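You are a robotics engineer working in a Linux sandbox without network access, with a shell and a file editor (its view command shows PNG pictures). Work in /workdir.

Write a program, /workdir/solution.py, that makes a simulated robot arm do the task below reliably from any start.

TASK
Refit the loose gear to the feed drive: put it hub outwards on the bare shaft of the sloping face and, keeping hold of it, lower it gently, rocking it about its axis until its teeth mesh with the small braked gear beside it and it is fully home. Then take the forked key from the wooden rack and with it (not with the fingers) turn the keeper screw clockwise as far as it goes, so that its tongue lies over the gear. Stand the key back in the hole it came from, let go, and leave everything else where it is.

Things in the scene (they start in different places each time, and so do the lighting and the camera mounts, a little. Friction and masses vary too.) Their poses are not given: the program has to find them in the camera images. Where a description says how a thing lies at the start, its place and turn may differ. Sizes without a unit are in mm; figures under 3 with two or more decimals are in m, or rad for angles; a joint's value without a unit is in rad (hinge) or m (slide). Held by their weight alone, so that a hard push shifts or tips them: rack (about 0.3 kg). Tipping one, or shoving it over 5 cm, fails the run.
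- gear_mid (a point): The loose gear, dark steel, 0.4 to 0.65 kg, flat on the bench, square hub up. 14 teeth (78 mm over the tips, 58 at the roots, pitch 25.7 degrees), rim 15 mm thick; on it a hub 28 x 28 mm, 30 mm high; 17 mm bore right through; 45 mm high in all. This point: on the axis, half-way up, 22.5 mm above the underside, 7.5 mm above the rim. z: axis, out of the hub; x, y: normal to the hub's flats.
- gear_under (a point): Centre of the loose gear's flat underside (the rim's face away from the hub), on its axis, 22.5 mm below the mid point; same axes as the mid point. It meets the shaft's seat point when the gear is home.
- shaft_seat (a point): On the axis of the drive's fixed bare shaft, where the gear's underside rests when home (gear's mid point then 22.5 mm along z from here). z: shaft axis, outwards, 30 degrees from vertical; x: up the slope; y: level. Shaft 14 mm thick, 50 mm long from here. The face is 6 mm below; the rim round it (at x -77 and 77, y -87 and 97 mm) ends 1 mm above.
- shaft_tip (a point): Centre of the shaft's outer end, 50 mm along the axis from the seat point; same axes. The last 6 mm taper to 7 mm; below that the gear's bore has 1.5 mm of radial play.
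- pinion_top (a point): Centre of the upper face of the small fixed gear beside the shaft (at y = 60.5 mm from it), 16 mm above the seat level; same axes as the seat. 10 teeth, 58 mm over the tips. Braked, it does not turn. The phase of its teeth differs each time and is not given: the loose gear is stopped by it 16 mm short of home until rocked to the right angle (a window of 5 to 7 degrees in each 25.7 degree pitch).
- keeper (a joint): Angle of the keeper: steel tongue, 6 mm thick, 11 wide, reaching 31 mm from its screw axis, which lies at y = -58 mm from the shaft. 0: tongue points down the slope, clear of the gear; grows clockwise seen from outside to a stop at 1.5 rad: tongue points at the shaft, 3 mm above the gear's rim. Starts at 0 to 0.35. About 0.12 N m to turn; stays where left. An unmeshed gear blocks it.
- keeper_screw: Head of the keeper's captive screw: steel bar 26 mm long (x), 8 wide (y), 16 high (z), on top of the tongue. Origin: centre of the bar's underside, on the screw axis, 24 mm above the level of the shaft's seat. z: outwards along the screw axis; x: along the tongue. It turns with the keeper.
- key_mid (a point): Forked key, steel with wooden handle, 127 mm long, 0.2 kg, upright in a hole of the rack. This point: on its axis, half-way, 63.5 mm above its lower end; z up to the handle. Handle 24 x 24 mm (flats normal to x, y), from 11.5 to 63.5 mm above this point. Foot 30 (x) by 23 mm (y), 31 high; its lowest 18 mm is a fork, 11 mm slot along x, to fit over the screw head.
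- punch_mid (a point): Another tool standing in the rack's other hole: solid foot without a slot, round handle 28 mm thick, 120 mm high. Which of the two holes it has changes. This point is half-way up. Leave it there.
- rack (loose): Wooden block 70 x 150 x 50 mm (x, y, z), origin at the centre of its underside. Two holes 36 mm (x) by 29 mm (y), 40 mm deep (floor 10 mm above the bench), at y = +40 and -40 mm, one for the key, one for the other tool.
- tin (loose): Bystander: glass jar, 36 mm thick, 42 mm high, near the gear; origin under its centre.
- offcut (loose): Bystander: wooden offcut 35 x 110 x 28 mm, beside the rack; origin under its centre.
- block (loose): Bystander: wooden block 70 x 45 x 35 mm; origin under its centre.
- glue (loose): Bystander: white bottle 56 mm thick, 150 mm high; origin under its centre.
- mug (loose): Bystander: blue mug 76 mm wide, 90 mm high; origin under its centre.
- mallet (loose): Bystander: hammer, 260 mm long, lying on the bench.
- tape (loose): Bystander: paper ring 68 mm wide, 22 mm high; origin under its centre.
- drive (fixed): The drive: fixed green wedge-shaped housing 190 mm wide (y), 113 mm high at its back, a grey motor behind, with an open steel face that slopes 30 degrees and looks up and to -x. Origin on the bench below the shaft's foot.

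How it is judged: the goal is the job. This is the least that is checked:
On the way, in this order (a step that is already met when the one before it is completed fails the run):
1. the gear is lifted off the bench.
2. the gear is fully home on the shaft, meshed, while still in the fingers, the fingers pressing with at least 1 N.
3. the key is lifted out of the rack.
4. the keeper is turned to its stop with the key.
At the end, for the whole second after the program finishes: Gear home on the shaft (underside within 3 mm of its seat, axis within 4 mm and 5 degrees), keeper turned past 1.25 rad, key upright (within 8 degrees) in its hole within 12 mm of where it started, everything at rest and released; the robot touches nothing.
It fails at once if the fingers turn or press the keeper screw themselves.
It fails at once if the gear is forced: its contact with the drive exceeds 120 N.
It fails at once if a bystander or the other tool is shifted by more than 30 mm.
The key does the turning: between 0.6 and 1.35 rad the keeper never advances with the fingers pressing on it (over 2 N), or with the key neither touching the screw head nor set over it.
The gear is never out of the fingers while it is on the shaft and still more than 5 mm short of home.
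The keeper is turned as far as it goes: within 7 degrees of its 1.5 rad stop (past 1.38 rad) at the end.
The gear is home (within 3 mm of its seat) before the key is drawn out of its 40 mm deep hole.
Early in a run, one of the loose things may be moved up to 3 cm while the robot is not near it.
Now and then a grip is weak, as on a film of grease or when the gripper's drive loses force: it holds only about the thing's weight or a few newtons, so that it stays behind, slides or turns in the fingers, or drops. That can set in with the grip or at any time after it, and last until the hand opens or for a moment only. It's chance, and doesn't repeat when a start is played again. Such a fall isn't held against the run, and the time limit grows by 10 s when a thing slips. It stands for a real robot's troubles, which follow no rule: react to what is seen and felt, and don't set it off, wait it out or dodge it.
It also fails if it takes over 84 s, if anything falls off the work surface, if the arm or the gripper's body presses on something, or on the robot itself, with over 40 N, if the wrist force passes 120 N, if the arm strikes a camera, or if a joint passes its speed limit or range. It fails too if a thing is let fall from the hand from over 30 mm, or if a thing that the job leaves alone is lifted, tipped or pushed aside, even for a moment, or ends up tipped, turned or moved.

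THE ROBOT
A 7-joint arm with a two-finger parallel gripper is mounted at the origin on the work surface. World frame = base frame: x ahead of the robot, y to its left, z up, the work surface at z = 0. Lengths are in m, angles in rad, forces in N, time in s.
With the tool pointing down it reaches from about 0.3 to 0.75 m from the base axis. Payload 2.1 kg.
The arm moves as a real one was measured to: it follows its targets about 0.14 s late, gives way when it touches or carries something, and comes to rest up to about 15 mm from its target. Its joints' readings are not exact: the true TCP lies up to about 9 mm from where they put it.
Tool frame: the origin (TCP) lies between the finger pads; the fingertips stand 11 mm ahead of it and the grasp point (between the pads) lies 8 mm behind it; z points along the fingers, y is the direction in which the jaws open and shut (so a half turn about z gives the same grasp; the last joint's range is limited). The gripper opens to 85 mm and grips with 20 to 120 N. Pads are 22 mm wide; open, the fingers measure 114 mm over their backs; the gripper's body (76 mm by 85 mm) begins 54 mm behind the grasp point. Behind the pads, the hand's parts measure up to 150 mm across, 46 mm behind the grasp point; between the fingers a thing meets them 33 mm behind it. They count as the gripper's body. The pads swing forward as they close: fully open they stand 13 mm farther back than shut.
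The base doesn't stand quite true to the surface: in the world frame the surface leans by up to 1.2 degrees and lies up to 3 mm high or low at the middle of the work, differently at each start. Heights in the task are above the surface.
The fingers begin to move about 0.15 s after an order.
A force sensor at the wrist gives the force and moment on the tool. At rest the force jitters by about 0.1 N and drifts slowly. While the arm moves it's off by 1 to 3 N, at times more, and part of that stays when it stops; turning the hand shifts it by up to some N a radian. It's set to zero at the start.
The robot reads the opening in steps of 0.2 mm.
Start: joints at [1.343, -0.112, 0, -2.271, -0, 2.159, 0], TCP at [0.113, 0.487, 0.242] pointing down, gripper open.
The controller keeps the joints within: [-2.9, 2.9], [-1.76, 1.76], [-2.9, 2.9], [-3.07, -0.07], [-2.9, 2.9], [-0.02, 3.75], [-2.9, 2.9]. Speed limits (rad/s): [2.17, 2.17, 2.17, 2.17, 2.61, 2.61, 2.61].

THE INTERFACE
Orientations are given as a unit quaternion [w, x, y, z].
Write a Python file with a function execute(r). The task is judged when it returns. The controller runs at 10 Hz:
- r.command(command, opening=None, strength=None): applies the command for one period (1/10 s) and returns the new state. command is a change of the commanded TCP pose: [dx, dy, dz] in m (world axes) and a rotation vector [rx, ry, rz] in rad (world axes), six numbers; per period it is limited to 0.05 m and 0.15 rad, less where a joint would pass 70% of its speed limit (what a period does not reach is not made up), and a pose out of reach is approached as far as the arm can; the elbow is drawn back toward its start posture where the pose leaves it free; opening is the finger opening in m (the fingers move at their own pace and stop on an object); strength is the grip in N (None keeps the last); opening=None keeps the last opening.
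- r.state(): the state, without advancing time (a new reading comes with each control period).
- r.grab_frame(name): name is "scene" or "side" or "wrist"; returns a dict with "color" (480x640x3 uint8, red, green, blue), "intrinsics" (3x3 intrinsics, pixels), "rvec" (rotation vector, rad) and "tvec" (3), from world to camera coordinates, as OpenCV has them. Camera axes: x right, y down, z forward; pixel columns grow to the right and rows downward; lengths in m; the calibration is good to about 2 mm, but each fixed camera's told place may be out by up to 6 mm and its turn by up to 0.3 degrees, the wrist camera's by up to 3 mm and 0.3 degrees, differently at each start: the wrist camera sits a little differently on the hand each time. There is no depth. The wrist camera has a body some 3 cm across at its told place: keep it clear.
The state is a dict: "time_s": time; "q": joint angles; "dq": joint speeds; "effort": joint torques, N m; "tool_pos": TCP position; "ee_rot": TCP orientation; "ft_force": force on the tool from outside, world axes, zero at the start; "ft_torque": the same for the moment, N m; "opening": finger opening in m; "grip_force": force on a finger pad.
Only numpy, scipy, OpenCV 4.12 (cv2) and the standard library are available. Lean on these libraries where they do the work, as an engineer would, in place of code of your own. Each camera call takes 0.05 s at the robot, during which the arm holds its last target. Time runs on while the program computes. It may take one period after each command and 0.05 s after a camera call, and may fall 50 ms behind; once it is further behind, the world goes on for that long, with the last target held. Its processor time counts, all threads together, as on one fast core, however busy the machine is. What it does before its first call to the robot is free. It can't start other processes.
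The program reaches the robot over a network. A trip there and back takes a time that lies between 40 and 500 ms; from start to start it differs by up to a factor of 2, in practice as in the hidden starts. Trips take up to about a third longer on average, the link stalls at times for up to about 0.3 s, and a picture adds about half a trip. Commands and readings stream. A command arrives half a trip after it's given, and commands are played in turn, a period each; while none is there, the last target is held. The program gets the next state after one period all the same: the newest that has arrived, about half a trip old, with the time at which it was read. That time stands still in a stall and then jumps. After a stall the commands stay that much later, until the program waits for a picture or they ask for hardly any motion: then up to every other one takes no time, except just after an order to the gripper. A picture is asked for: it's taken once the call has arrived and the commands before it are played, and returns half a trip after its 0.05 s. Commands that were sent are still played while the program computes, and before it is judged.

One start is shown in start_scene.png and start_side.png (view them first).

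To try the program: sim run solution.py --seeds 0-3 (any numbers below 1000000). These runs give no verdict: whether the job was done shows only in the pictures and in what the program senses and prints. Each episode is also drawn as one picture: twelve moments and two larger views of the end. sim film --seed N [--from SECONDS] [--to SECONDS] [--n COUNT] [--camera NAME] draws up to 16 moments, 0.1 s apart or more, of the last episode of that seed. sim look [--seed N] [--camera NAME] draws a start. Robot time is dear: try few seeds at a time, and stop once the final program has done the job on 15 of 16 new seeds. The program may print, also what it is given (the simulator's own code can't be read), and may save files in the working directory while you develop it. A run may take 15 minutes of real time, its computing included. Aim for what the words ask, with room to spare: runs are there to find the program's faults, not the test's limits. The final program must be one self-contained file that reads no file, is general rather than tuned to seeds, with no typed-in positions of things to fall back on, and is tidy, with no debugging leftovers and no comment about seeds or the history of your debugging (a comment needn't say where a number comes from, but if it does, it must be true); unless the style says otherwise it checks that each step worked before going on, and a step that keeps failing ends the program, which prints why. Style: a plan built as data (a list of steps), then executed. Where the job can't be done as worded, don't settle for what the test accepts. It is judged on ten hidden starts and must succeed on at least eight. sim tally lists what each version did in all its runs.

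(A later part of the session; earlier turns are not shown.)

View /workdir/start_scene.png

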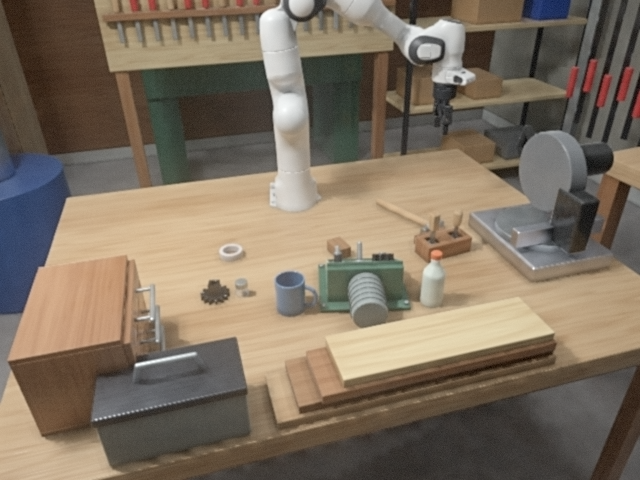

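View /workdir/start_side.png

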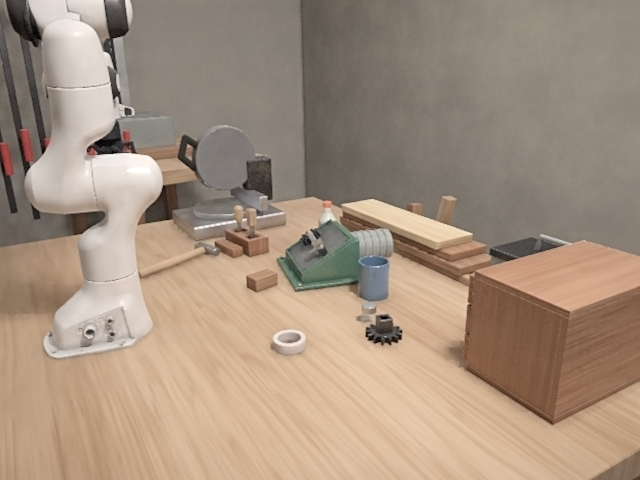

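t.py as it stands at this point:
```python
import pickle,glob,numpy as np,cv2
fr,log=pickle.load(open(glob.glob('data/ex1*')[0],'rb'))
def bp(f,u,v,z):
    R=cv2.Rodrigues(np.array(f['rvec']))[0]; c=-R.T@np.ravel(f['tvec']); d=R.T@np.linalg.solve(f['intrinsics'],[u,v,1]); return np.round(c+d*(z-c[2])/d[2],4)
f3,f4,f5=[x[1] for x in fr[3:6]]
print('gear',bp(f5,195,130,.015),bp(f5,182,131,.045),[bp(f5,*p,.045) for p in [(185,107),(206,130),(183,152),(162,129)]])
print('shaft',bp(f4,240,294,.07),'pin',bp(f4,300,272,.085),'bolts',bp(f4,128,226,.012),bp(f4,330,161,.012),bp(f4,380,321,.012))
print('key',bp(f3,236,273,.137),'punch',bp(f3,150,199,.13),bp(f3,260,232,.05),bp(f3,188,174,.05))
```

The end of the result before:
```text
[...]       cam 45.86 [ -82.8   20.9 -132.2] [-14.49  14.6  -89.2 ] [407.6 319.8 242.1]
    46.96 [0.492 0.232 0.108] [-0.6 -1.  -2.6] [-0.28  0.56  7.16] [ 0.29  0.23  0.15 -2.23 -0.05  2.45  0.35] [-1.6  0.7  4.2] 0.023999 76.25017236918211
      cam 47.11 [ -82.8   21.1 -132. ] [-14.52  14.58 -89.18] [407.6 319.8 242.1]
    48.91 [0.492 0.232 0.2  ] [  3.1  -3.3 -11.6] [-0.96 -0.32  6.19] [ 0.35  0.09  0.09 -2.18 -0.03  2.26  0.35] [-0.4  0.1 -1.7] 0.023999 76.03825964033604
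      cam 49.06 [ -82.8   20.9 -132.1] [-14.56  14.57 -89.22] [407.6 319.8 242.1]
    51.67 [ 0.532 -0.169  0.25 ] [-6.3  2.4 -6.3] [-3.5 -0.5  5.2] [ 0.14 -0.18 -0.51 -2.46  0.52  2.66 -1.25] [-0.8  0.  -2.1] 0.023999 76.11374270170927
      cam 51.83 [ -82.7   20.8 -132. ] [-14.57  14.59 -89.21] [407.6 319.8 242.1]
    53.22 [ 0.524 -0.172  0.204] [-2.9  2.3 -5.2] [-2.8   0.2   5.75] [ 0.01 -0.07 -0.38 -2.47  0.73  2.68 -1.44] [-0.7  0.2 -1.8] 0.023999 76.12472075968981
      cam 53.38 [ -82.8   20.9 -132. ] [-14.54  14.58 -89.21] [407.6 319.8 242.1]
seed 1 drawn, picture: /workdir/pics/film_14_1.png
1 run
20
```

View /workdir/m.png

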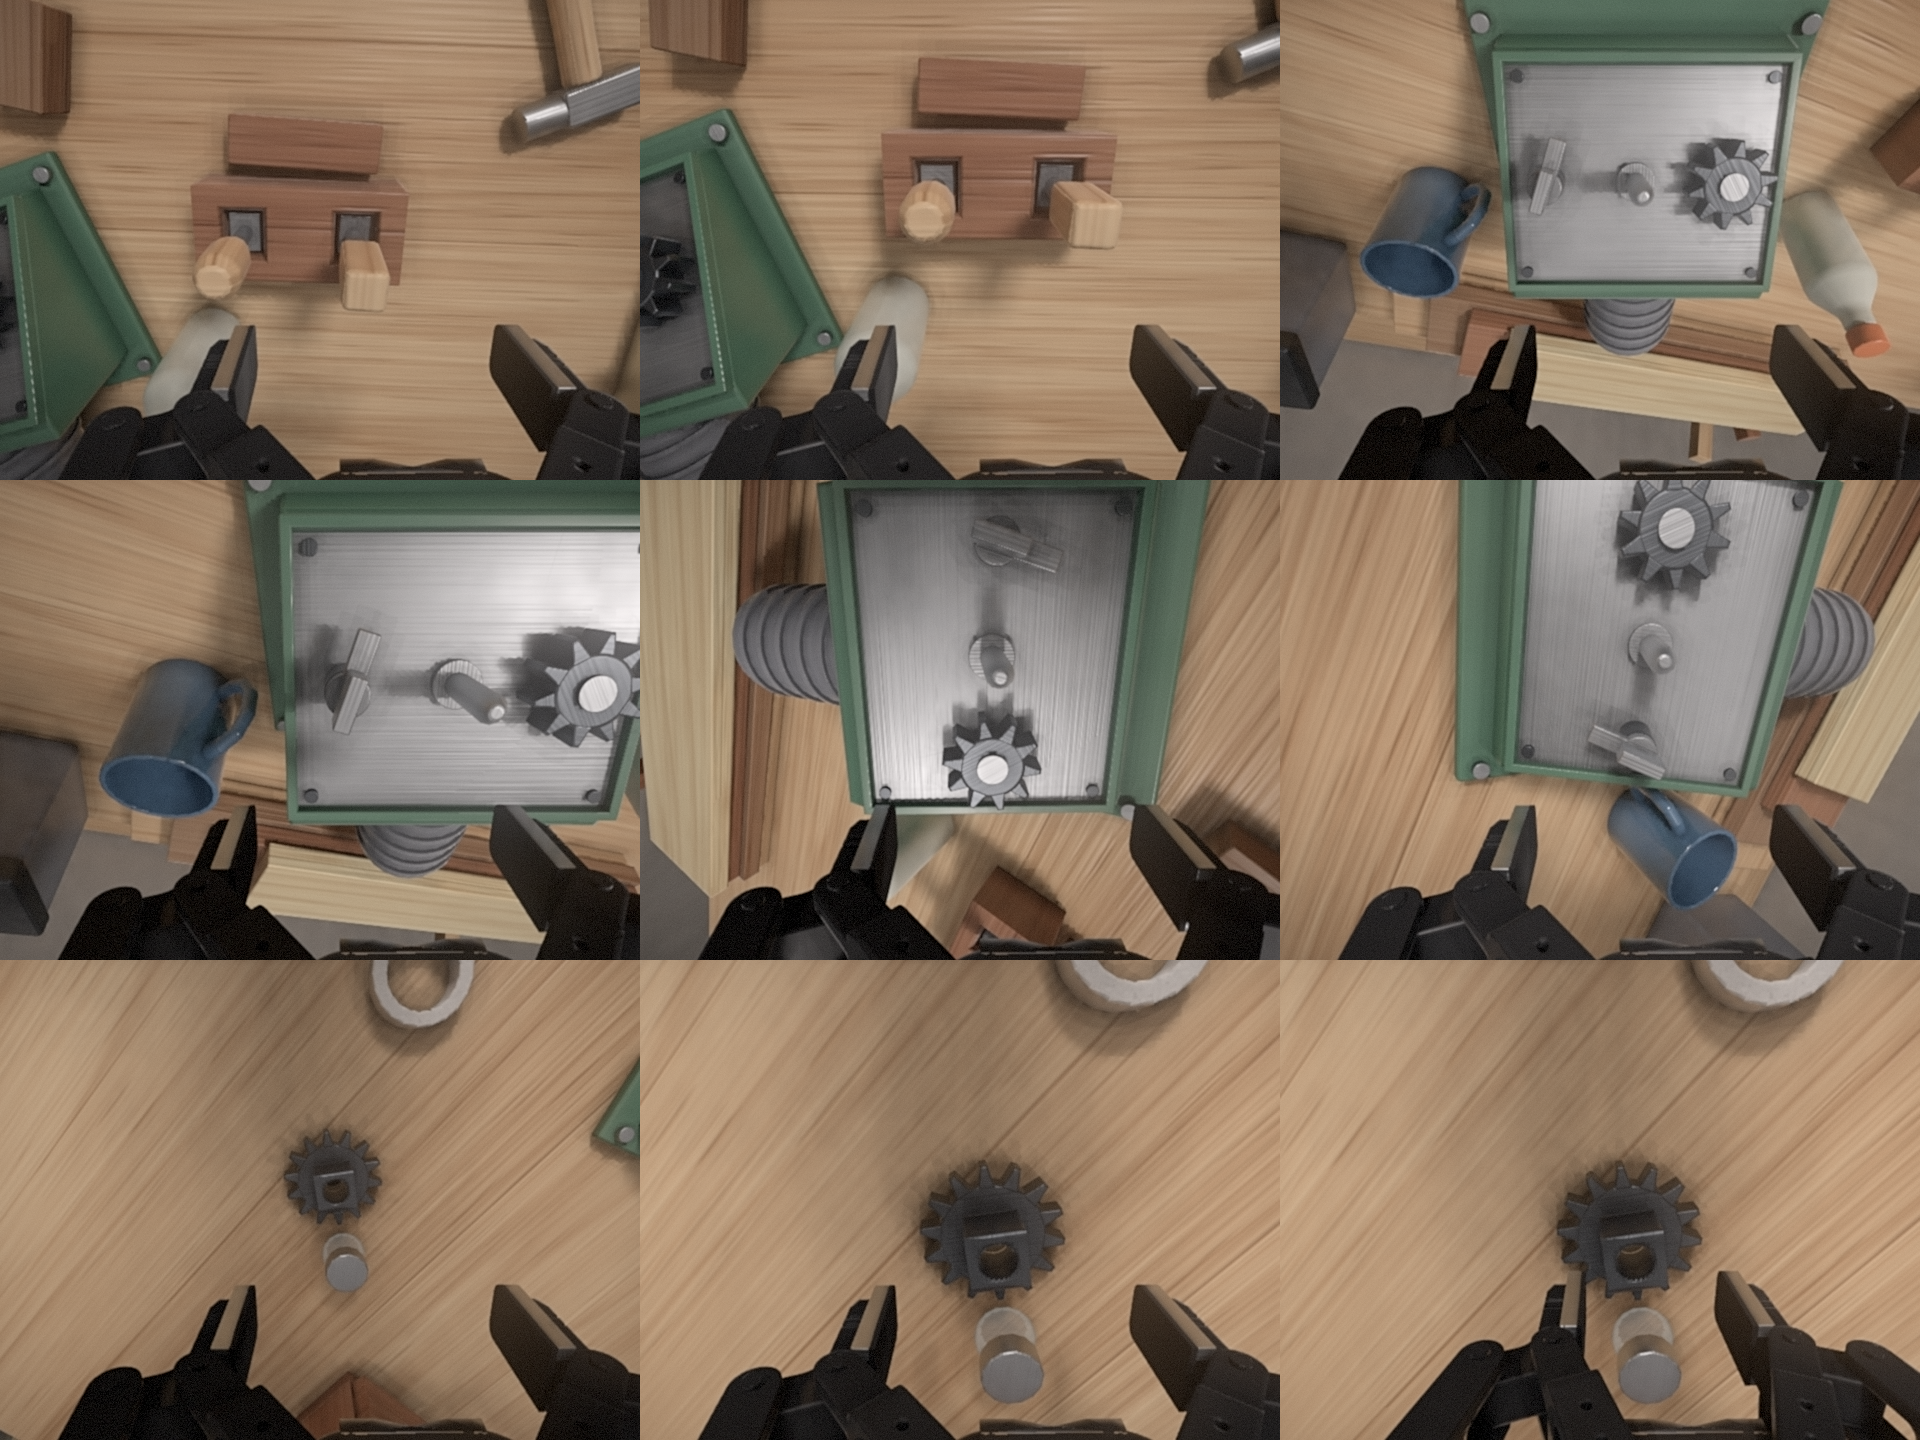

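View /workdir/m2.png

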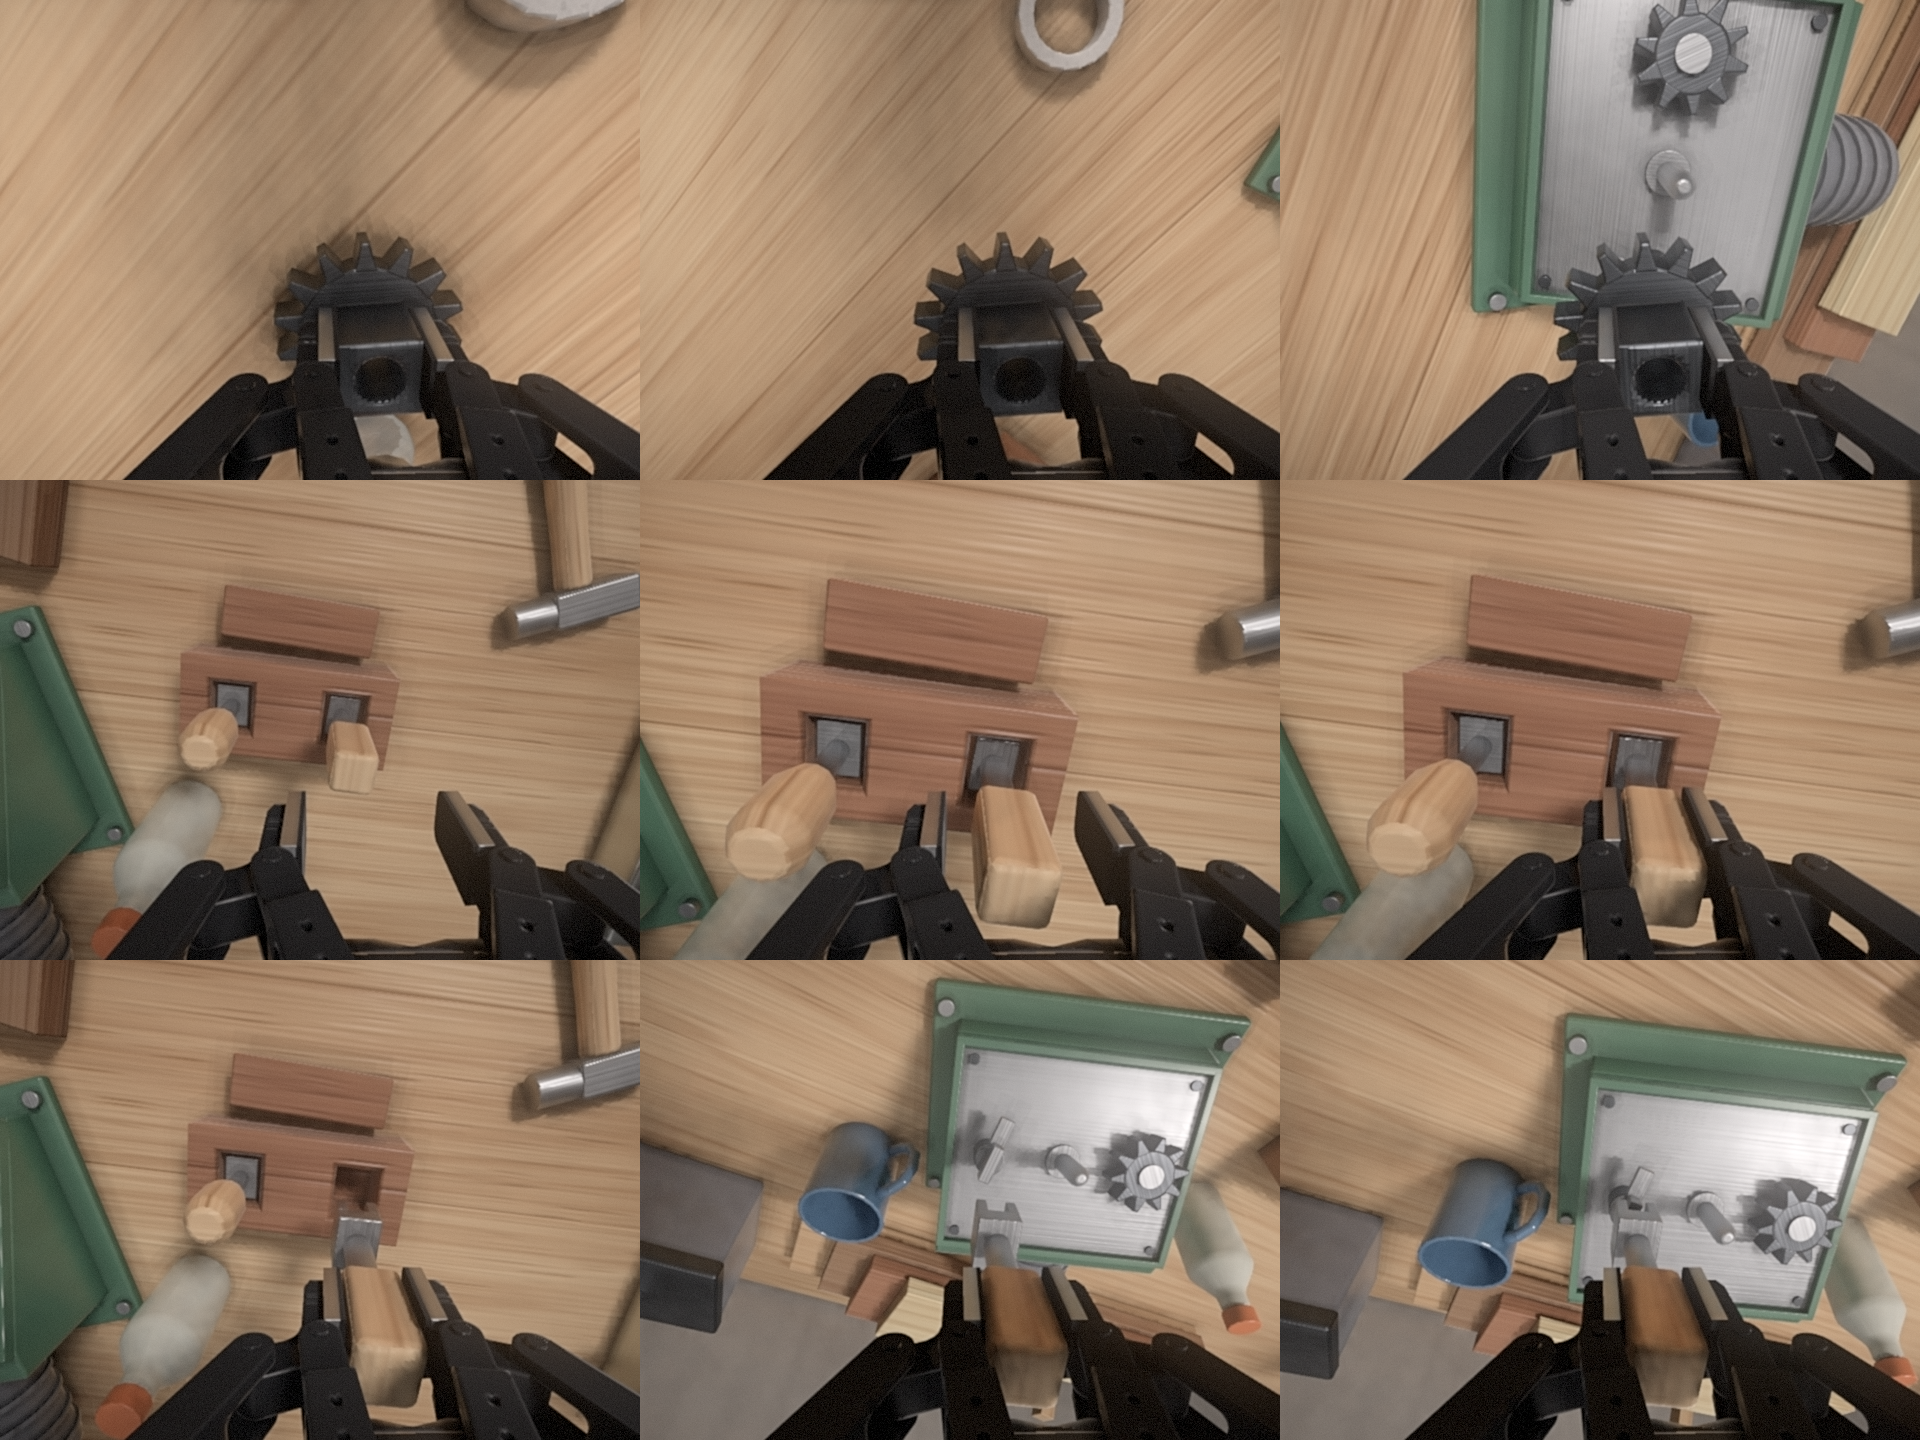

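```bash
cd /workdir; (cat exlib.py; cat <<'E'
def execute(r):
    a=A(r)
    D=Rz(0.1)@Ry(-np.pi/6)@DOWN
    a.go([.5,0,.27],D,20,4)
    b=np.zeros(6)
    base=np.array([.5,0,.27])
    for name,ki,dp,dr in (('I',.35,0,0),('d4',.3,.004,.015),('d8',.3,.008,.03),('d12',.3,.012,.04)):
      for tgt in ([.02,.03,-.04],[.016,.033,-.04],[0,0,0]):
        p=base+tgt
        p0=a.P-b[:3]
        for i in range(1,7): st=a.step(p0+(p-p0)*i/6+b[:3],Ro.from_rotvec(b[3:]).as_matrix()@D)
        out=[]
        for i in range(18):
            e=np.r_[p-st['tool_pos'],Ro.from_matrix(D@quat(st['ee_rot']).T).as_rotvec()]
            if i>=3: b+=ki*e
            sg=(1 if i%2 else -1)*(i<14)
            d=sg*np.r_[dp*np.array([1,1,.6]),dr*np.array([1,1,1])]
            st=a.step(p+b[:3]+d[:3],Ro.from_rotvec(b[3:]+d[3:]).as_matrix()@D)
            out.append(np.r_[e[:3]*1e3,np.degrees(e[3:]),st['ft_force']])
        print(name,tgt,np.round(b*1e3,1))
        for i in (3,5,7,8,9,11,13,17): print('   ',i,' '.join('%5.1f'%v for v in out[i]))
    a.save('dyn')
E
) > ex4.py; sim run ex4.py --seeds 6
```

```text
seed 6: ran (32.77 s)
  peaks (forces smoothed over 0.04 s; joint_speed as a share of its limit): {'wrist_N': 4.06, 'joint_speed': 0.4}
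  printed:
    2.36 [0.5  0.   0.27] [-8.1  2.6 -1.9] [-0.03  0.38  0.29] [ 0.4  -0.47 -0.46 -2.73 -0.35  2.79  0.13] [ 0.2 -0.5  0.2] 0.085511 0.0
    I [0.02, 0.03, -0.04] [-4.1  0.3  2.  -0.4  0.7 12.3]
        3  11.5   2.5  -7.4  -0.1  -0.2  -0.5   0.3   0.4   0.3
        5   7.6  -2.4   3.4   0.1  -0.6  -0.5   0.4  -0.9  -0.1
        7   5.4  -1.9   3.3  -0.0  -0.5   0.0  -0.2  -0.5   0.4
        8   4.2  -2.0   2.7  -0.1  -0.4   0.2  -0.1  -0.3  -0.2
        9   1.3  -1.8   2.4  -0.1  -0.2   0.4   0.6   0.0  -0.3
        11  -4.1  -0.4   1.4  -0.1   0.2   0.6   0.3  -0.5   0.3
        13  -8.2   1.3  -0.3  -0.0   0.4   0.6   0.3  -0.2   0.3
        17  -9.4   2.5  -1.7   0.3   0.6  -0.1  -0.0  -0.9   0.3
    I [0.016, 0.033, -0.04] [-4.7  0.   0.4 -2.2  7.1 10.6]
        3  -5.2  -0.7   4.7   0.4  -0.2  -0.5  -0.1  -0.3   0.6
        5  -4.3  -1.3   4.5   0.4  -0.2  -0.5   0.2  -0.4   0.4
        7  -4.0  -1.2   4.3   0.3  -0.2  -0.4   0.4  -0.2   0.2
        8  -3.5  -1.0   3.5   0.2  -0.1  -0.3   0.2   0.2   0.8
        9  -2.5  -0.6   2.0   0.1   0.1  -0.1   0.2   0.1   0.3
        11   0.5   0.3  -1.5  -0.2   0.2   0.2  -0.3  -0.8   0.3
        13   3.3   1.0  -4.6  -0.3   0.3   0.4   0.4  -0.4  -0.0
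        17   6.1   0.9  -5.7  -0.3   0.2   0.3   0.0  -0.6   0.5
    I [0, 0, 0] [-2.   2.  -4.2 -2.   5.7  9.3]
        3  -4.3  -7.2  17.3   0.7  -0.6  -0.3  -0.3  -1.1   1.1
        5  -1.1  -1.1   5.8   0.7  -0.3  -0.3  -0.0  -0.3   0.6
        7  -0.4  -0.8   3.9   0.5  -0.3  -0.3   0.1  -0.2   0.4
        8   0.1  -0.1   2.9   0.4  -0.3  -0.2   0.0  -0.4   0.6
        9   0.8   1.0   0.2   0.2  -0.2  -0.1   0.0  -0.4   0.9
        11   1.7   2.0  -4.9  -0.2   0.1   0.1   0.4  -0.2   0.4
        13   2.1   2.4  -8.3  -0.5   0.3   0.3   0.3  -0.4   0.4
        17   2.1   2.2  -8.4  -0.7   0.4   0.2   0.5  -1.0   0.5
    d4 [0.02, 0.03, -0.04] [-2.  -0.9  1.7 -5.9 11.5 11.8]
        3  11.8   4.8  -3.1   0.9  -0.6  -1.7   0.3   0.6   0.1
        5   8.4  -1.4   7.5   0.7  -0.7  -1.2  -0.5  -1.0   0.2
        7   5.6  -1.5   6.7   0.4  -0.5  -0.8  -0.8  -0.7   0.6
        8   3.4  -1.9   5.0   0.2  -0.2  -0.5  -1.0  -0.7  -0.2
        9   1.8  -2.3   4.9  -0.0  -0.1  -0.1   1.4  -0.4   1.1
        11  -2.7  -2.3   2.5  -0.4   0.3   0.6   0.4  -0.5   1.1
        13  -6.2  -1.5  -0.7  -0.6   0.6   1.1   0.8  -0.5   1.2
        17  -8.5   0.4  -3.4  -0.6   0.5   1.1  -0.2  -0.8   0.2
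    d4 [0.016, 0.033, -0.04] [ -6.4   1.6   3.5  12.2  -7.4 -11. ]
        3  -6.2   0.5   3.8  -0.0  -0.7  -0.2   0.8  -0.2   0.7
        5  -3.8   0.4   6.1   0.4  -1.0  -0.5   0.9  -0.2   0.2
        7  -3.3   0.9   6.0   0.5  -1.0  -0.6   0.9  -1.0   0.3
        8  -3.2   0.8   5.0   0.5  -0.9  -0.6   0.4  -0.5  -0.3
        9  -2.1   1.1   3.8   0.5  -0.7  -0.6   0.7  -0.6   0.5
        11  -0.4   1.0  -0.1   0.4  -0.2  -0.5   1.5  -0.6   0.8
        13   1.5   0.8  -3.9   0.2   0.3  -0.2   0.6  -0.7   0.5
        17   5.0  -0.1  -5.3  -0.2   0.7   0.4   0.4  -0.1   0.8
    d4 [0, 0, 0] [ 2.1  7.5 -0.  14.1 -9.7  2.2]
        3  -3.7 -12.9  17.8  -0.4   0.2   0.9  -0.5  -0.6   0.7
        5  -0.5  -2.4   3.6  -0.4   0.8   1.4   0.1  -0.9   0.9
        7   1.9  -0.7   1.3  -0.3   0.5   1.1   0.5  -0.3  -0.3
        8   2.4   0.3   1.2  -0.2   0.1   0.7   0.6  -1.0   0.1
        9   2.3   2.2  -0.9  -0.1   0.2   0.8  -0.5  -0.5   0.2
        11   3.0   5.2  -4.8   0.1  -0.0   0.2  -0.4  -0.8   0.8
        13   3.2   6.1  -6.2   0.3  -0.4  -0.4   0.2  -0.5   0.9
        17   3.1   4.0  -6.8   0.4  -0.5  -1.2   0.3  -0.9   0.2
    d8 [0.02, 0.03, -0.04] [-1.5 24.5 -3.9 71.5 58.  87.1]
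        3   9.1   4.6 -11.7   0.2   0.3  -1.2   0.8  -0.2   0.5
        5   4.1  -3.9   1.2   0.2   0.9  -0.1   0.7  -0.2   0.3
        7   2.3  -3.3   3.6   0.3   0.9   0.4   0.8  -1.0   0.8
        8   1.1  -2.5   2.5   0.1   1.0   0.5  -0.4  -0.1   0.2
        9   0.2  -0.8   1.8   0.4   1.1   1.0  -0.1  -1.0   0.4
        11  -2.5   2.8   0.5   0.7   1.1   1.6   0.8  -0.4   0.1
        13  -4.9   7.9  -1.3   1.2   1.1   2.1   0.8  -0.8   0.3
        17  -6.7  16.2  -2.9   2.3   0.9   2.7   0.7  -0.5   1.0
    d8 [0.016, 0.033, -0.04] [ -7.6  73.6   3.6 228.  165.4 226.8]
        3  -2.9   8.1   6.4   1.5  -0.3   0.9   0.8   0.2   1.3
        5  -2.6   7.2   6.7   1.5  -0.2   0.8  -0.3  -1.2  -0.1
        7  -0.5   9.5   8.7   2.1   0.7   1.3   0.4  -1.1   1.5
        8  -1.2  10.1   7.6   1.9   0.8   1.4  -0.7  -1.0  -0.7
        9  -1.2  11.1   5.9   2.2   1.2   1.6  -0.2  -0.9   0.4
        11  -1.7  11.9   1.9   2.2   1.7   1.9   0.0  -0.3   0.1
        13  -1.5  13.1  -3.0   2.2   2.3   2.4   0.2  -0.9   0.4
        17   0.8  14.0  -8.2   2.4   2.9   2.9  -0.1  -0.8   0.6
    d8 [0, 0, 0] [ 19.1  88.5  -2.2 259.4 208.4 263.8]
        3   1.2  -8.0  14.1   1.0   0.9   1.0  -0.3   0.9   1.1
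        5   5.8   1.9   1.5   1.0   1.6   1.6   0.6  -0.1   0.5
        7   8.6   4.2  -0.1   0.8   1.0   1.2   0.5   0.2  -0.1
        8   8.7   4.2  -0.3   0.7   0.5   0.8  -0.1  -0.9   0.3
        9   8.6   6.5  -1.1   0.7   0.7   1.0   0.5  -0.9   0.3
        11   7.5   8.5  -3.1   0.5   0.4   0.7   0.1  -0.5   1.2
        13   6.1   7.2  -4.9   0.2   0.3   0.1   1.4  -0.3   1.5
        17   2.7   0.6  -6.4  -0.3   0.5  -0.6   0.2  -0.7  -0.2
    d12 [0.02, 0.03, -0.04] [-27.4 132.7 -21.9 401.3 269.8 409.8]
        3   6.2   0.6  -5.9   0.5  -0.2  -1.3   0.8  -0.3  -0.4
        5   0.3  -3.3   5.6   1.2   0.7   0.2   0.6   0.3  -0.3
        7  -2.1   2.1   7.8   1.6   0.7   1.2   0.2  -0.0   0.8
        8  -5.6   4.3   4.0   1.5   1.0   1.5  -0.1  -0.4   0.6
        9  -8.9   6.9   0.1   1.8   1.4   2.0   1.1  -0.7   0.2
        11 -14.9  12.5  -6.7   2.1   1.6   2.7   0.8  -0.7   0.4
        13 -19.0  18.3 -11.5   2.5   1.4   3.3   0.3  -0.3   0.4
        17 -21.9  23.2 -15.2   2.8   0.5   3.5   1.1  -0.7   0.3
    d12 [0.016, 0.033, -0.04] [-39.5 189.  -19.6 537.3 386.3 600. ]
        3  -0.4   4.0  12.3   0.7  -0.7   1.1   0.6  -0.7   0.9
        5   2.3   3.4  13.1   1.2   0.2   1.4   0.6  -0.6   0.5
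        7   3.6   8.6  12.6   1.6   0.6   2.0   0.8  -0.8   0.3
        8   1.8   9.9   9.4   1.4   0.9   2.1  -0.8   0.3   0.0
        9   1.0  11.4   6.7   1.7   1.3   2.3   0.6  -1.0   0.2
        11  -2.8  15.0  -1.9   1.9   2.1   2.7   0.6  -0.4   1.0
        13  -6.2  17.5  -8.5   2.2   2.6   3.0   1.3  -0.6   0.3
        17 -11.1  21.3 -17.5   2.8   3.2   3.6   1.0  -1.0   0.1
    d12 [0, 0, 0] [-10.9 249.4 -12.6 722.9 548.3 799.1]
        3  -7.2  -4.5  12.2   2.0   1.3   1.2   1.3  -0.5   1.2
        5   1.9   6.9   1.7   2.0   2.0   2.1  -0.3  -0.1  -0.3
        7   6.2  11.1   0.6   2.3   2.0   2.1   1.3   0.2   1.7
        8   6.7  11.7   0.7   2.2   1.8   2.1  -0.9  -1.4  -0.9
        9   8.2  15.2   1.1   2.5   1.9   2.5   1.3  -0.6   1.9
        11   9.7  18.8   0.3   2.6   2.1   2.8   1.0  -0.4   1.7
        13  10.5  20.3   0.7   2.7   2.3   3.2   1.1  -0.3   1.4
        17   9.8  19.1   0.2   2.8   3.0   3.7   1.4  -0.7   0.5
seed 6 drawn, picture: /workdir/pics/film_15_6.png
1 run
```

```bash
cd /workdir; python3 -c "import matplotlib; print(matplotlib.__version__)"; python3 -c "import mujoco" ; which gcc g++; cat > t.py <<'E'
import pickle,numpy as np
np.set_printoptions(linewidth=220,suppress=True,precision=2)
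fr,log=pickle.load(open('data/close1.pkl','rb'))
for P,Q,s in log:
    if 25<s['time_s']<36: print('%.2f'%s['time_s'],P*1e3,s['tool_pos']*1e3,np.round(s['q']*1e3).astype(int),s['effort'])
E
python3 t.py
```

```text
25.13 [ 387.07 -386.35  199.87] [ 388.27 -383.43  183.49] [ -757   101   -28 -2172    24  2264    32] [ -0.72 -36.54   1.    24.97  -0.44   2.54   0.01]
25.23 [ 390.11 -381.63  199.51] [ 388.4  -383.3   183.49] [ -757   101   -28 -2172    24  2264    32] [ -0.49 -36.71   1.09  24.86  -0.2    2.67   0.15]
25.33 [ 394.93 -374.18  198.94] [ 389.22 -382.47  183.49] [ -757   101   -26 -2172    24  2264    32] [ -0.3  -36.77   1.2   24.36   0.45   2.69   0.36]
25.43 [ 401.28 -364.34  198.19] [ 391.04 -380.56  183.46] [ -757   101   -21 -2172    24  2264    34] [  0.2  -37.04   1.49  23.68   1.6    2.93   0.42]
25.53 [ 408.96 -352.46  197.28] [ 394.55 -375.93  182.8 ] [ -757   101   -13 -2174    31  2264    42] [  0.86 -37.71   1.76  23.6    1.8    3.43   0.38]
25.62 [ 417.74 -338.86  196.24] [ 400.25 -368.44  181.28] [ -757   101    -2 -2179    53  2268    49] [  1.14 -38.12   1.57  23.56   1.67   3.56   0.42]
25.73 [ 427.4  -323.91  195.09] [ 409.28 -357.08  179.04] [ -756    97    14 -2193    89  2285    57] [  1.67 -38.21   1.49  23.51   1.67   3.43   0.36]
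25.83 [ 437.72 -307.93  193.87] [ 418.8  -344.16  177.18] [ -750    90    28 -2212   129  2308    65] [  1.66 -37.88   1.54  23.57   1.56   3.54   0.45]
25.93 [ 448.49 -291.26  192.59] [ 429.19 -329.06  175.73] [ -739    80    41 -2235   174  2334    73] [  1.43 -37.32   1.32  23.66   1.58   3.53   0.38]
26.03 [ 459.47 -274.26  191.29] [ 440.16 -312.39  174.62] [ -724    68    54 -2261   225  2365    81] [  1.2  -36.44   1.14  23.47   1.62   3.58   0.41]
26.12 [ 470.45 -257.25  189.99] [ 450.44 -296.32  173.66] [ -708    58    66 -2286   276  2396    87] [  1.07 -35.81   1.01  23.5    1.64   3.58   0.26]
26.23 [ 481.22 -240.59  188.71] [ 462.49 -276.99  172.42] [ -688    46    80 -2315   340  2435    92] [  0.99 -35.13   0.84  23.37   1.52   3.68   0.45]
26.32 [ 491.54 -224.61  187.49] [ 472.45 -260.76  171.2 ] [ -669    38    93 -2339   398  2471    93] [  0.9  -34.76   0.83  23.34   1.5    3.68   0.32]
26.43 [ 501.2  -209.65  186.35] [ 482.91 -243.51  169.73] [ -647    32   106 -2363   463  2511    93] [  0.94 -34.46   0.85  23.23   1.35   3.57   0.24]
26.52 [ 509.98 -196.06  185.3 ] [ 492.87 -226.93  168.22] [ -623    28   119 -2384   528  2550    93] [  0.76 -34.17   0.82  23.23   1.37   3.66  -0.09]
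26.62 [ 517.66 -184.17  184.39] [ 502.18 -211.31  166.78] [ -598    26   130 -2401   593  2589    93] [  0.62 -34.01   0.66  23.12   1.19   3.58  -0.27]
26.73 [ 524.01 -174.34  183.64] [ 510.56 -196.95  165.57] [ -573    26   141 -2415   655  2624    92] [  0.45 -33.64   0.38  22.98   1.07   3.64  -0.45]
26.80 [ 528.82 -166.89  183.07] [ 516.   -187.24  165.  ] [ -555    26   147 -2423   700  2648    86] [  0.27 -33.42   0.39  22.96   0.95   3.63  -0.43]
26.80 [ 531.87 -162.17  182.71] [ 516.   -187.24  165.  ] [ -555    26   147 -2423   700  2648    86] [  0.27 -33.42   0.39  22.96   0.95   3.63  -0.43]
27.02 [ 532.94 -160.52  182.58] [ 526.36 -166.86  164.14] [ -513    26   158 -2439   798  2697    65] [ -0.45 -32.93  -0.24  22.73   0.83   3.58  -0.41]
27.13 [ 532.94 -160.52  182.58] [ 528.23 -163.27  164.08] [ -503    26   158 -2442   822  2707    59] [  0.49 -32.56   0.33  22.61   0.7    3.43  -0.47]
27.23 [ 532.94 -160.52  182.58] [ 529.38 -161.6   164.22] [ -498    26   158 -2444   837  2714    52] [  0.7  -32.54   0.11  22.48   0.65   3.41  -0.46]
27.33 [ 532.94 -160.52  182.58] [ 530.11 -160.36  164.29] [ -494    26   158 -2445   844  2718    51] [  0.79 -32.46  -0.34  22.47   0.65   3.46  -0.35]
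27.43 [ 532.94 -160.52  182.58] [ 530.46 -159.73  164.33] [ -492    26   158 -2445   846  2719    51] [  0.84 -32.45  -0.76  22.46   0.77   3.45  -0.39]
27.53 [ 532.94 -160.52  182.58] [ 530.59 -159.5   164.35] [ -490    26   156 -2445   846  2720    51] [  0.92 -32.54  -0.57  22.44   0.69   3.42  -0.41]
27.62 [ 532.94 -160.52  182.58] [ 530.58 -159.57  164.34] [ -486    26   152 -2445   846  2720    51] [  1.03 -32.6   -0.61  22.49   0.66   3.31  -0.45]
27.98 [ 534.94 -160.52  182.58] [ 530.49 -159.84  164.3 ] [ -471    26   137 -2445   846  2720    51] [  0.91 -32.62  -0.46  22.44   0.71   3.32  -0.41]
28.07 [ 534.94 -160.52  182.58] [ 530.57 -159.74  164.33] [ -469    26   136 -2445   846  2720    51] [  1.2  -32.41  -0.5   22.83   0.66   3.35  -0.32]
28.18 [ 534.94 -160.52  182.58] [ 530.71 -159.57  164.38] [ -466    26   133 -2445   846  2721    51] [  1.08 -32.35  -0.56  22.76   0.67   3.36  -0.37]
28.28 [ 534.94 -160.52  182.58] [ 530.81 -159.39  164.39] [ -461    26   129 -2445   846  2721    51] [  0.92 -32.49  -0.51  22.9    0.64   3.34  -0.31]
28.35 [ 534.94 -160.52  182.58] [ 530.84 -159.34  164.39] [ -458    26   126 -2445   846  2721    51] [  0.94 -32.43  -0.64  22.79   0.53   3.45  -0.29]
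28.48 [ 534.94 -160.52  182.58] [ 530.83 -159.34  164.38] [ -453    26   120 -2445   846  2721    51] [  1.06 -32.48  -0.65  22.93   0.63   3.45  -0.28]
28.57 [ 534.94 -160.52  182.58] [ 530.82 -159.39  164.37] [ -449    26   116 -2445   846  2721    51] [  1.08 -32.55  -0.53  22.81   0.59   3.38  -0.38]
28.68 [ 536.94 -160.52  182.58] [ 530.8  -159.44  164.37] [ -445    26   112 -2445   846  2721    51] [  0.95 -32.54  -0.58  22.74   0.55   3.43  -0.39]
28.77 [ 536.94 -160.52  182.58] [ 530.84 -159.42  164.37] [ -441    26   108 -2445   846  2722    51] [  1.17 -32.35  -0.47  23.16   0.47   3.48  -0.29]
28.87 [ 536.94 -160.52  182.58] [ 530.98 -159.23  164.42] [ -437    26   105 -2445   846  2722    51] [  0.99 -32.34  -0.6   23.19   0.51   3.46  -0.26]
28.98 [ 536.94 -160.52  182.58] [ 531.12 -158.96  164.45] [ -433    26   102 -2445   846  2722    51] [  0.86 -32.34  -0.64  23.13   0.57   3.37  -0.32]
29.07 [ 536.94 -160.52  182.58] [ 531.17 -158.85  164.45] [ -429    26    99 -2445   846  2723    51] [  0.95 -32.37  -0.6   23.24   0.54   3.43  -0.23]
29.18 [ 536.94 -160.52  182.58] [ 531.16 -158.87  164.45] [ -426    26    95 -2445   846  2723    51] [  0.96 -32.44  -0.61  23.26   0.45   3.34  -0.19]
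29.27 [ 536.94 -160.52  182.58] [ 531.14 -158.93  164.44] [ -423    26    93 -2445   846  2723    51] [  1.03 -32.39  -0.59  23.15   0.43   3.42  -0.27]
29.38 [ 540.94 -160.52  182.58] [ 531.12 -159.01  164.43] [ -420    26    89 -2445   846  2723    51] [  1.06 -32.47  -0.63  23.13   0.62   3.4   -0.29]
29.48 [ 540.94 -160.52  182.58] [ 531.21 -158.91  164.47] [ -417    26    86 -2445   846  2723    51] [  1.23 -32.03  -0.5   23.91   0.29   3.39  -0.31]
29.58 [ 540.94 -160.52  182.58] [ 531.53 -158.45  164.57] [ -414    26    85 -2445   846  2724    51] [  0.97 -32.06  -0.51  23.86   0.4    3.44  -0.22]
29.68 [ 540.94 -160.52  182.58] [ 531.75 -157.98  164.61] [ -411    26    83 -2445   846  2725    51] [  0.85 -32.09  -0.66  23.88   0.42   3.44  -0.11]
29.77 [ 540.94 -160.52  182.58] [ 531.86 -157.75  164.63] [ -408    26    81 -2445   846  2725    51] [  0.98 -32.2   -0.69  23.86   0.4    3.55  -0.23]
29.88 [ 540.94 -160.52  182.58] [ 531.84 -157.78  164.62] [ -406    26    78 -2445   846  2725    51] [  0.92 -32.15  -0.71  23.89   0.47   3.41  -0.25]
29.98 [ 540.94 -160.52  182.58] [ 531.8  -157.92  164.62] [ -404    26    76 -2445   846  2725    51] [  1.09 -32.    -0.63  23.84   0.35   3.45  -0.16]
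30.07 [ 536.94 -160.52  182.58] [ 531.77 -158.02  164.62] [ -402    26    74 -2445   846  2725    51] [  1.   -32.08  -0.58  23.94   0.34   3.41  -0.09]
30.18 [ 536.94 -160.52  182.58] [ 531.7  -158.25  164.61] [ -400    26    72 -2445   846  2725    51] [  0.84 -32.39  -0.82  23.15   0.63   3.31  -0.3 ]
30.27 [ 536.94 -160.52  182.58] [ 531.53 -158.83  164.61] [ -399    26    69 -2445   846  2725    51] [  1.05 -32.48  -0.59  23.21   0.48   3.26  -0.35]
30.38 [ 536.94 -160.52  182.58] [ 531.36 -159.4   164.6 ] [ -397    26    67 -2445   846  2725    51] [  1.11 -32.51  -0.55  23.26   0.46   3.35  -0.25]
30.48 [ 536.94 -160.52  182.58] [ 531.29 -159.63  164.61] [ -395    26    64 -2445   846  2725    51] [  1.03 -32.4   -0.54  23.03   0.46   3.36  -0.27]
30.57 [ 536.94 -160.52  182.58] [ 531.29 -159.6   164.6 ] [ -394    26    63 -2445   846  2725    51] [  0.93 -32.49  -0.6   23.12   0.57   3.29  -0.36]
30.68 [ 536.94 -160.52  182.58] [ 531.33 -159.48  164.6 ] [ -391    26    61 -2445   846  2725    51] [  0.99 -32.48  -0.68  23.1    0.49   3.27  -0.3 ]
30.77 [ 532.94 -160.52  182.58] [ 531.35 -159.4   164.59] [ -390    26    59 -2445   846  2725    51] [  1.04 -32.4   -0.67  23.15   0.52   3.31  -0.32]
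30.88 [ 532.94 -160.52  182.58] [ 531.31 -159.53  164.59] [ -388    26    57 -2445   846  2725    51] [  0.89 -32.76  -0.82  22.49   0.61   3.23  -0.32]
30.98 [ 532.94 -160.52  182.58] [ 530.95 -160.19  164.44] [ -387    26    55 -2445   846  2725    51] [  0.98 -32.72  -0.6   22.48   0.74   3.21  -0.41]
31.07 [ 532.94 -160.52  182.58] [ 530.62 -160.68  164.27] [ -386    26    52 -2446   846  2725    51] [  1.06 -32.81  -0.51  22.41   0.6    3.18  -0.45]
31.18 [ 532.94 -160.52  182.58] [ 530.44 -160.92  164.17] [ -384    26    50 -2446   846  2725    51] [  1.12 -32.7   -0.58  22.47   0.63   3.14  -0.34]
31.27 [ 532.94 -160.52  182.58] [ 530.44 -160.88  164.16] [ -382    26    49 -2446   846  2725    51] [  1.03 -32.85  -0.57  22.55   0.62   3.27  -0.45]
31.38 [ 532.94 -160.52  182.58] [ 530.48 -160.76  164.16] [ -380    26    47 -2446   846  2725    51] [  1.03 -32.73  -0.7   22.46   0.66   3.18  -0.36]
31.48 [ 532.94 -156.52  182.58] [ 530.5  -160.67  164.15] [ -379    26    46 -2446   846  2725    51] [  1.05 -32.9   -0.62  22.5    0.63   3.19  -0.5 ]
31.57 [ 532.94 -156.52  182.58] [ 530.55 -160.19  164.06] [ -377    26    45 -2446   846  2725    51] [  1.45 -32.94  -0.22  22.26   0.83   3.32  -0.23]
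31.68 [ 532.94 -156.52  182.58] [ 530.7  -158.43  163.7 ] [ -374    26    45 -2447   847  2725    51] [  0.95 -32.96  -0.6   22.4    0.75   3.45  -0.27]
31.78 [ 532.94 -156.52  182.58] [ 530.88 -156.72  163.34] [ -370    26    44 -2448   848  2726    51] [  0.71 -33.04  -0.89  22.39   0.72   3.6   -0.2 ]
31.88 [ 532.94 -156.52  182.58] [ 530.93 -156.08  163.18] [ -368    26    43 -2449   848  2727    51] [  0.73 -33.1   -0.76  22.51   0.63   3.39  -0.21]
31.97 [ 532.94 -156.52  182.58] [ 530.9  -156.12  163.16] [ -366    26    42 -2449   848  2727    51] [  0.85 -32.99  -0.72  22.45   0.78   3.48  -0.23]
32.08 [ 532.94 -156.52  182.58] [ 530.8  -156.46  163.16] [ -365    26    40 -2449   848  2727    51] [  1.02 -33.02  -0.61  22.45   0.6    3.48  -0.29]
32.17 [ 532.94 -152.52  182.58] [ 530.72 -156.71  163.16] [ -364    26    38 -2449   848  2727    51] [  1.04 -33.08  -0.63  22.45   0.64   3.37  -0.26]
32.27 [ 532.94 -152.52  182.58] [ 530.77 -156.55  163.12] [ -362    26    37 -2449   849  2727    51] [  1.64 -33.16  -0.21  22.26   0.74   3.46  -0.15]
32.38 [ 532.94 -152.52  182.58] [ 531.07 -154.84  162.79] [ -358    26    37 -2450   850  2730    51] [  0.97 -33.23  -0.55  22.48   0.64   3.42  -0.04]
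32.48 [ 532.94 -152.52  182.58] [ 531.29 -153.26  162.47] [ -355    26    37 -2451   851  2732    51] [  0.75 -33.28  -0.88  22.52   0.66   3.32  -0.16]
32.57 [ 532.94 -152.52  182.58] [ 531.36 -152.58  162.31] [ -353    26    37 -2452   851  2732    51] [  0.84 -33.34  -0.85  22.5    0.75   3.42  -0.04]
32.67 [ 532.94 -152.52  182.58] [ 531.33 -152.51  162.25] [ -351    26    36 -2452   851  2733    51] [  0.87 -33.27  -0.82  22.33   0.63   3.49  -0.12]
32.78 [ 532.94 -152.52  182.58] [ 531.22 -152.91  162.25] [ -350    26    34 -2452   851  2733    51] [  1.02 -33.27  -0.71  22.38   0.72   3.45  -0.08]
32.87 [ 532.94 -160.52  182.58] [ 531.14 -153.16  162.25] [ -349    26    32 -2452   851  2733    51] [  1.13 -33.25  -0.6   22.33   0.67   3.33  -0.08]
32.97 [ 532.94 -160.52  182.58] [ 530.92 -153.95  162.25] [ -348    26    30 -2452   851  2733    51] [  0.04 -33.12  -1.57  22.88   0.56   3.36  -0.33]
33.08 [ 532.94 -160.52  182.58] [ 529.84 -157.59  162.24] [ -348    26    23 -2452   851  2733    51] [  0.9  -33.07  -0.43  23.02   0.37   3.04  -0.5 ]
33.17 [ 532.94 -160.52  182.58] [ 529.11 -160.02  162.24] [ -348    26    19 -2452   851  2733    50] [  1.24 -33.14  -0.1   22.98   0.4    3.03  -0.4 ]
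33.27 [ 532.94 -160.52  182.58] [ 528.82 -160.98  162.24] [ -348    26    17 -2452   851  2733    50] [  1.07 -33.09  -0.32  23.05   0.37   3.1   -0.36]
33.37 [ 532.94 -160.52  182.58] [ 528.81 -161.    162.23] [ -348    26    17 -2452   851  2733    50] [  0.97 -33.08  -0.5   23.1    0.39   3.2   -0.39]
33.48 [ 532.94 -160.52  182.58] [ 528.84 -160.94  162.24] [ -348    26    17 -2452   851  2733    50] [  0.96 -33.12  -0.5   23.04   0.32   3.08  -0.48]
33.58 [ 532.94 -160.52  186.58] [ 528.85 -160.88  162.23] [ -348    26    17 -2452   851  2733    50] [  0.96 -32.98  -0.6   23.1    0.39   3.25  -0.44]
33.68 [ 532.94 -160.52  186.58] [ 528.88 -160.83  162.26] [ -348    26    17 -2452   851  2733    50] [  1.04 -34.07  -0.68  23.7   -0.24   3.05  -0.36]
33.77 [ 532.94 -160.52  186.58] [ 528.99 -160.86  162.63] [ -348    25    17 -2452   851  2733    50] [  0.98 -33.79  -0.66  23.54  -0.07   3.02  -0.23]
33.88 [ 532.94 -160.52  186.58] [ 529.17 -160.92  163.25] [ -348    24    17 -2452   851  2733    50] [  1.02 -33.7   -0.69  23.4   -0.13   3.02  -0.26]
33.98 [ 532.94 -160.52  186.58] [ 529.28 -160.96  163.63] [ -347    23    16 -2452   851  2733    50] [  1.03 -33.65  -0.68  23.43  -0.13   2.99  -0.28]
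34.08 [ 532.94 -160.52  186.58] [ 529.32 -160.98  163.79] [ -347    23    16 -2452   851  2733    50] [  1.01 -33.64  -0.77  23.49  -0.14   3.03  -0.21]
34.17 [ 532.94 -160.52  186.58] [ 529.33 -160.97  163.8 ] [ -346    23    15 -2452   851  2733    50] [  1.   -33.69  -0.67  23.46  -0.07   2.95  -0.2 ]
34.27 [ 532.94 -160.52  190.58] [ 529.33 -160.97  163.8 ] [ -345    23    14 -2452   851  2733    50] [  0.95 -33.7   -0.73  23.52  -0.14   2.94  -0.24]
34.38 [ 532.94 -160.52  190.58] [ 529.4  -161.02  164.08] [ -345    22    14 -2452   851  2733    50] [  0.99 -34.32  -0.7   23.86  -0.66   2.96  -0.13]
34.48 [ 532.94 -160.52  190.58] [ 529.8  -161.27  165.58] [ -344    20    13 -2452   851  2733    50] [  1.04 -33.69  -0.64  23.5   -0.63   2.82  -0.14]
34.58 [ 532.94 -160.52  190.58] [ 530.19 -161.48  167.02] [ -344    17    12 -2452   851  2733    50] [  1.13 -33.44  -0.63  23.39  -0.65   2.72  -0.04]
34.67 [ 532.94 -160.52  190.58] [ 530.46 -161.62  168.  ] [ -343    15    11 -2452   851  2733    50] [  1.07 -33.35  -0.68  23.34  -0.78   2.65  -0.05]
34.77 [ 532.94 -160.52  190.58] [ 530.54 -161.63  168.29] [ -342    15    11 -2452   851  2733    50] [  1.04 -33.38  -0.75  23.44  -0.68   2.69  -0.05]
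34.87 [ 532.94 -160.52  190.58] [ 530.54 -161.62  168.29] [ -341    15    10 -2452   851  2733    50] [  1.   -33.42  -0.6   23.39  -0.76   2.71   0.01]
34.98 [ 532.94 -160.52  182.58] [ 530.55 -161.61  168.29] [ -341    15     9 -2452   851  2733    50] [  1.02 -33.29  -0.61  23.47  -0.63   2.75  -0.03]
35.08 [ 532.94 -160.52  182.58] [ 530.54 -161.56  168.27] [ -340    15     8 -2452   851  2733    50] [  1.03 -31.49  -0.58  22.28   0.35   2.85  -0.34]
35.17 [ 532.94 -160.52  182.58] [ 530.16 -161.27  167.83] [ -339    15     8 -2453   851  2733    50] [  0.92 -31.58  -0.75  22.51   0.41   2.91  -0.3 ]
35.28 [ 532.94 -160.52  182.58] [ 529.52 -160.82  167.11] [ -338    15     7 -2454   851  2733    50] [  1.   -31.7   -0.67  22.57   0.31   2.86  -0.31]
35.38 [ 532.94 -160.52  182.58] [ 529.26 -160.64  166.82] [ -337    15     7 -2455   851  2733    50] [  0.92 -31.64  -0.81  22.59   0.42   2.94  -0.31]
35.48 [ 532.94 -160.52  182.58] [ 529.22 -160.63  166.78] [ -337    15     7 -2455   851  2733    50] [  1.   -31.37  -0.68  22.66   0.38   2.85  -0.29]
35.58 [ 532.94 -160.52  182.58] [ 529.21 -160.67  166.78] [ -337    15     7 -2455   851  2733    50] [  1.02 -31.4   -0.67  22.62   0.35   2.84  -0.34]
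35.67 [ 531.63 -162.54  182.74] [ 529.2  -160.7   166.78] [ -337    15     6 -2455   851  2733    50] [  0.96 -31.57  -0.69  22.52   0.42   2.91  -0.36]
35.77 [ 527.9  -168.32  183.18] [ 529.14 -160.88  166.78] [ -337    15     6 -2455   851  2733    50] [  0.76 -31.61  -0.97  22.59   0.05   2.88  -0.46]
35.88 [ 522.05 -177.37  183.87] [ 528.72 -162.26  166.78] [ -337    15     3 -2455   851  2733    50] [  0.05 -31.94  -1.32  22.77  -1.45   2.62  -0.4 ]
35.98 [ 514.4  -189.23  184.78] [ 526.61 -166.    166.18] [ -337    15    -5 -2455   835  2729    50] [ -1.3  -32.53  -1.74  23.19  -1.53   2.59  -0.  ]
Traceback (most recent call last):
  File "<string>", line 1, in <module>
    import matplotlib; print(matplotlib.__version__)
    ^^^^^^^^^^^^^^^^^
ModuleNotFoundError: No module named 'matplotlib'
which: no gcc in (/usr/local/sbin:/usr/local/bin:/usr/sbin:/usr/bin:/sbin:/bin)
which: no g++ in (/usr/local/sbin:/usr/local/bin:/usr/sbin:/usr/bin:/sbin:/bin)
```

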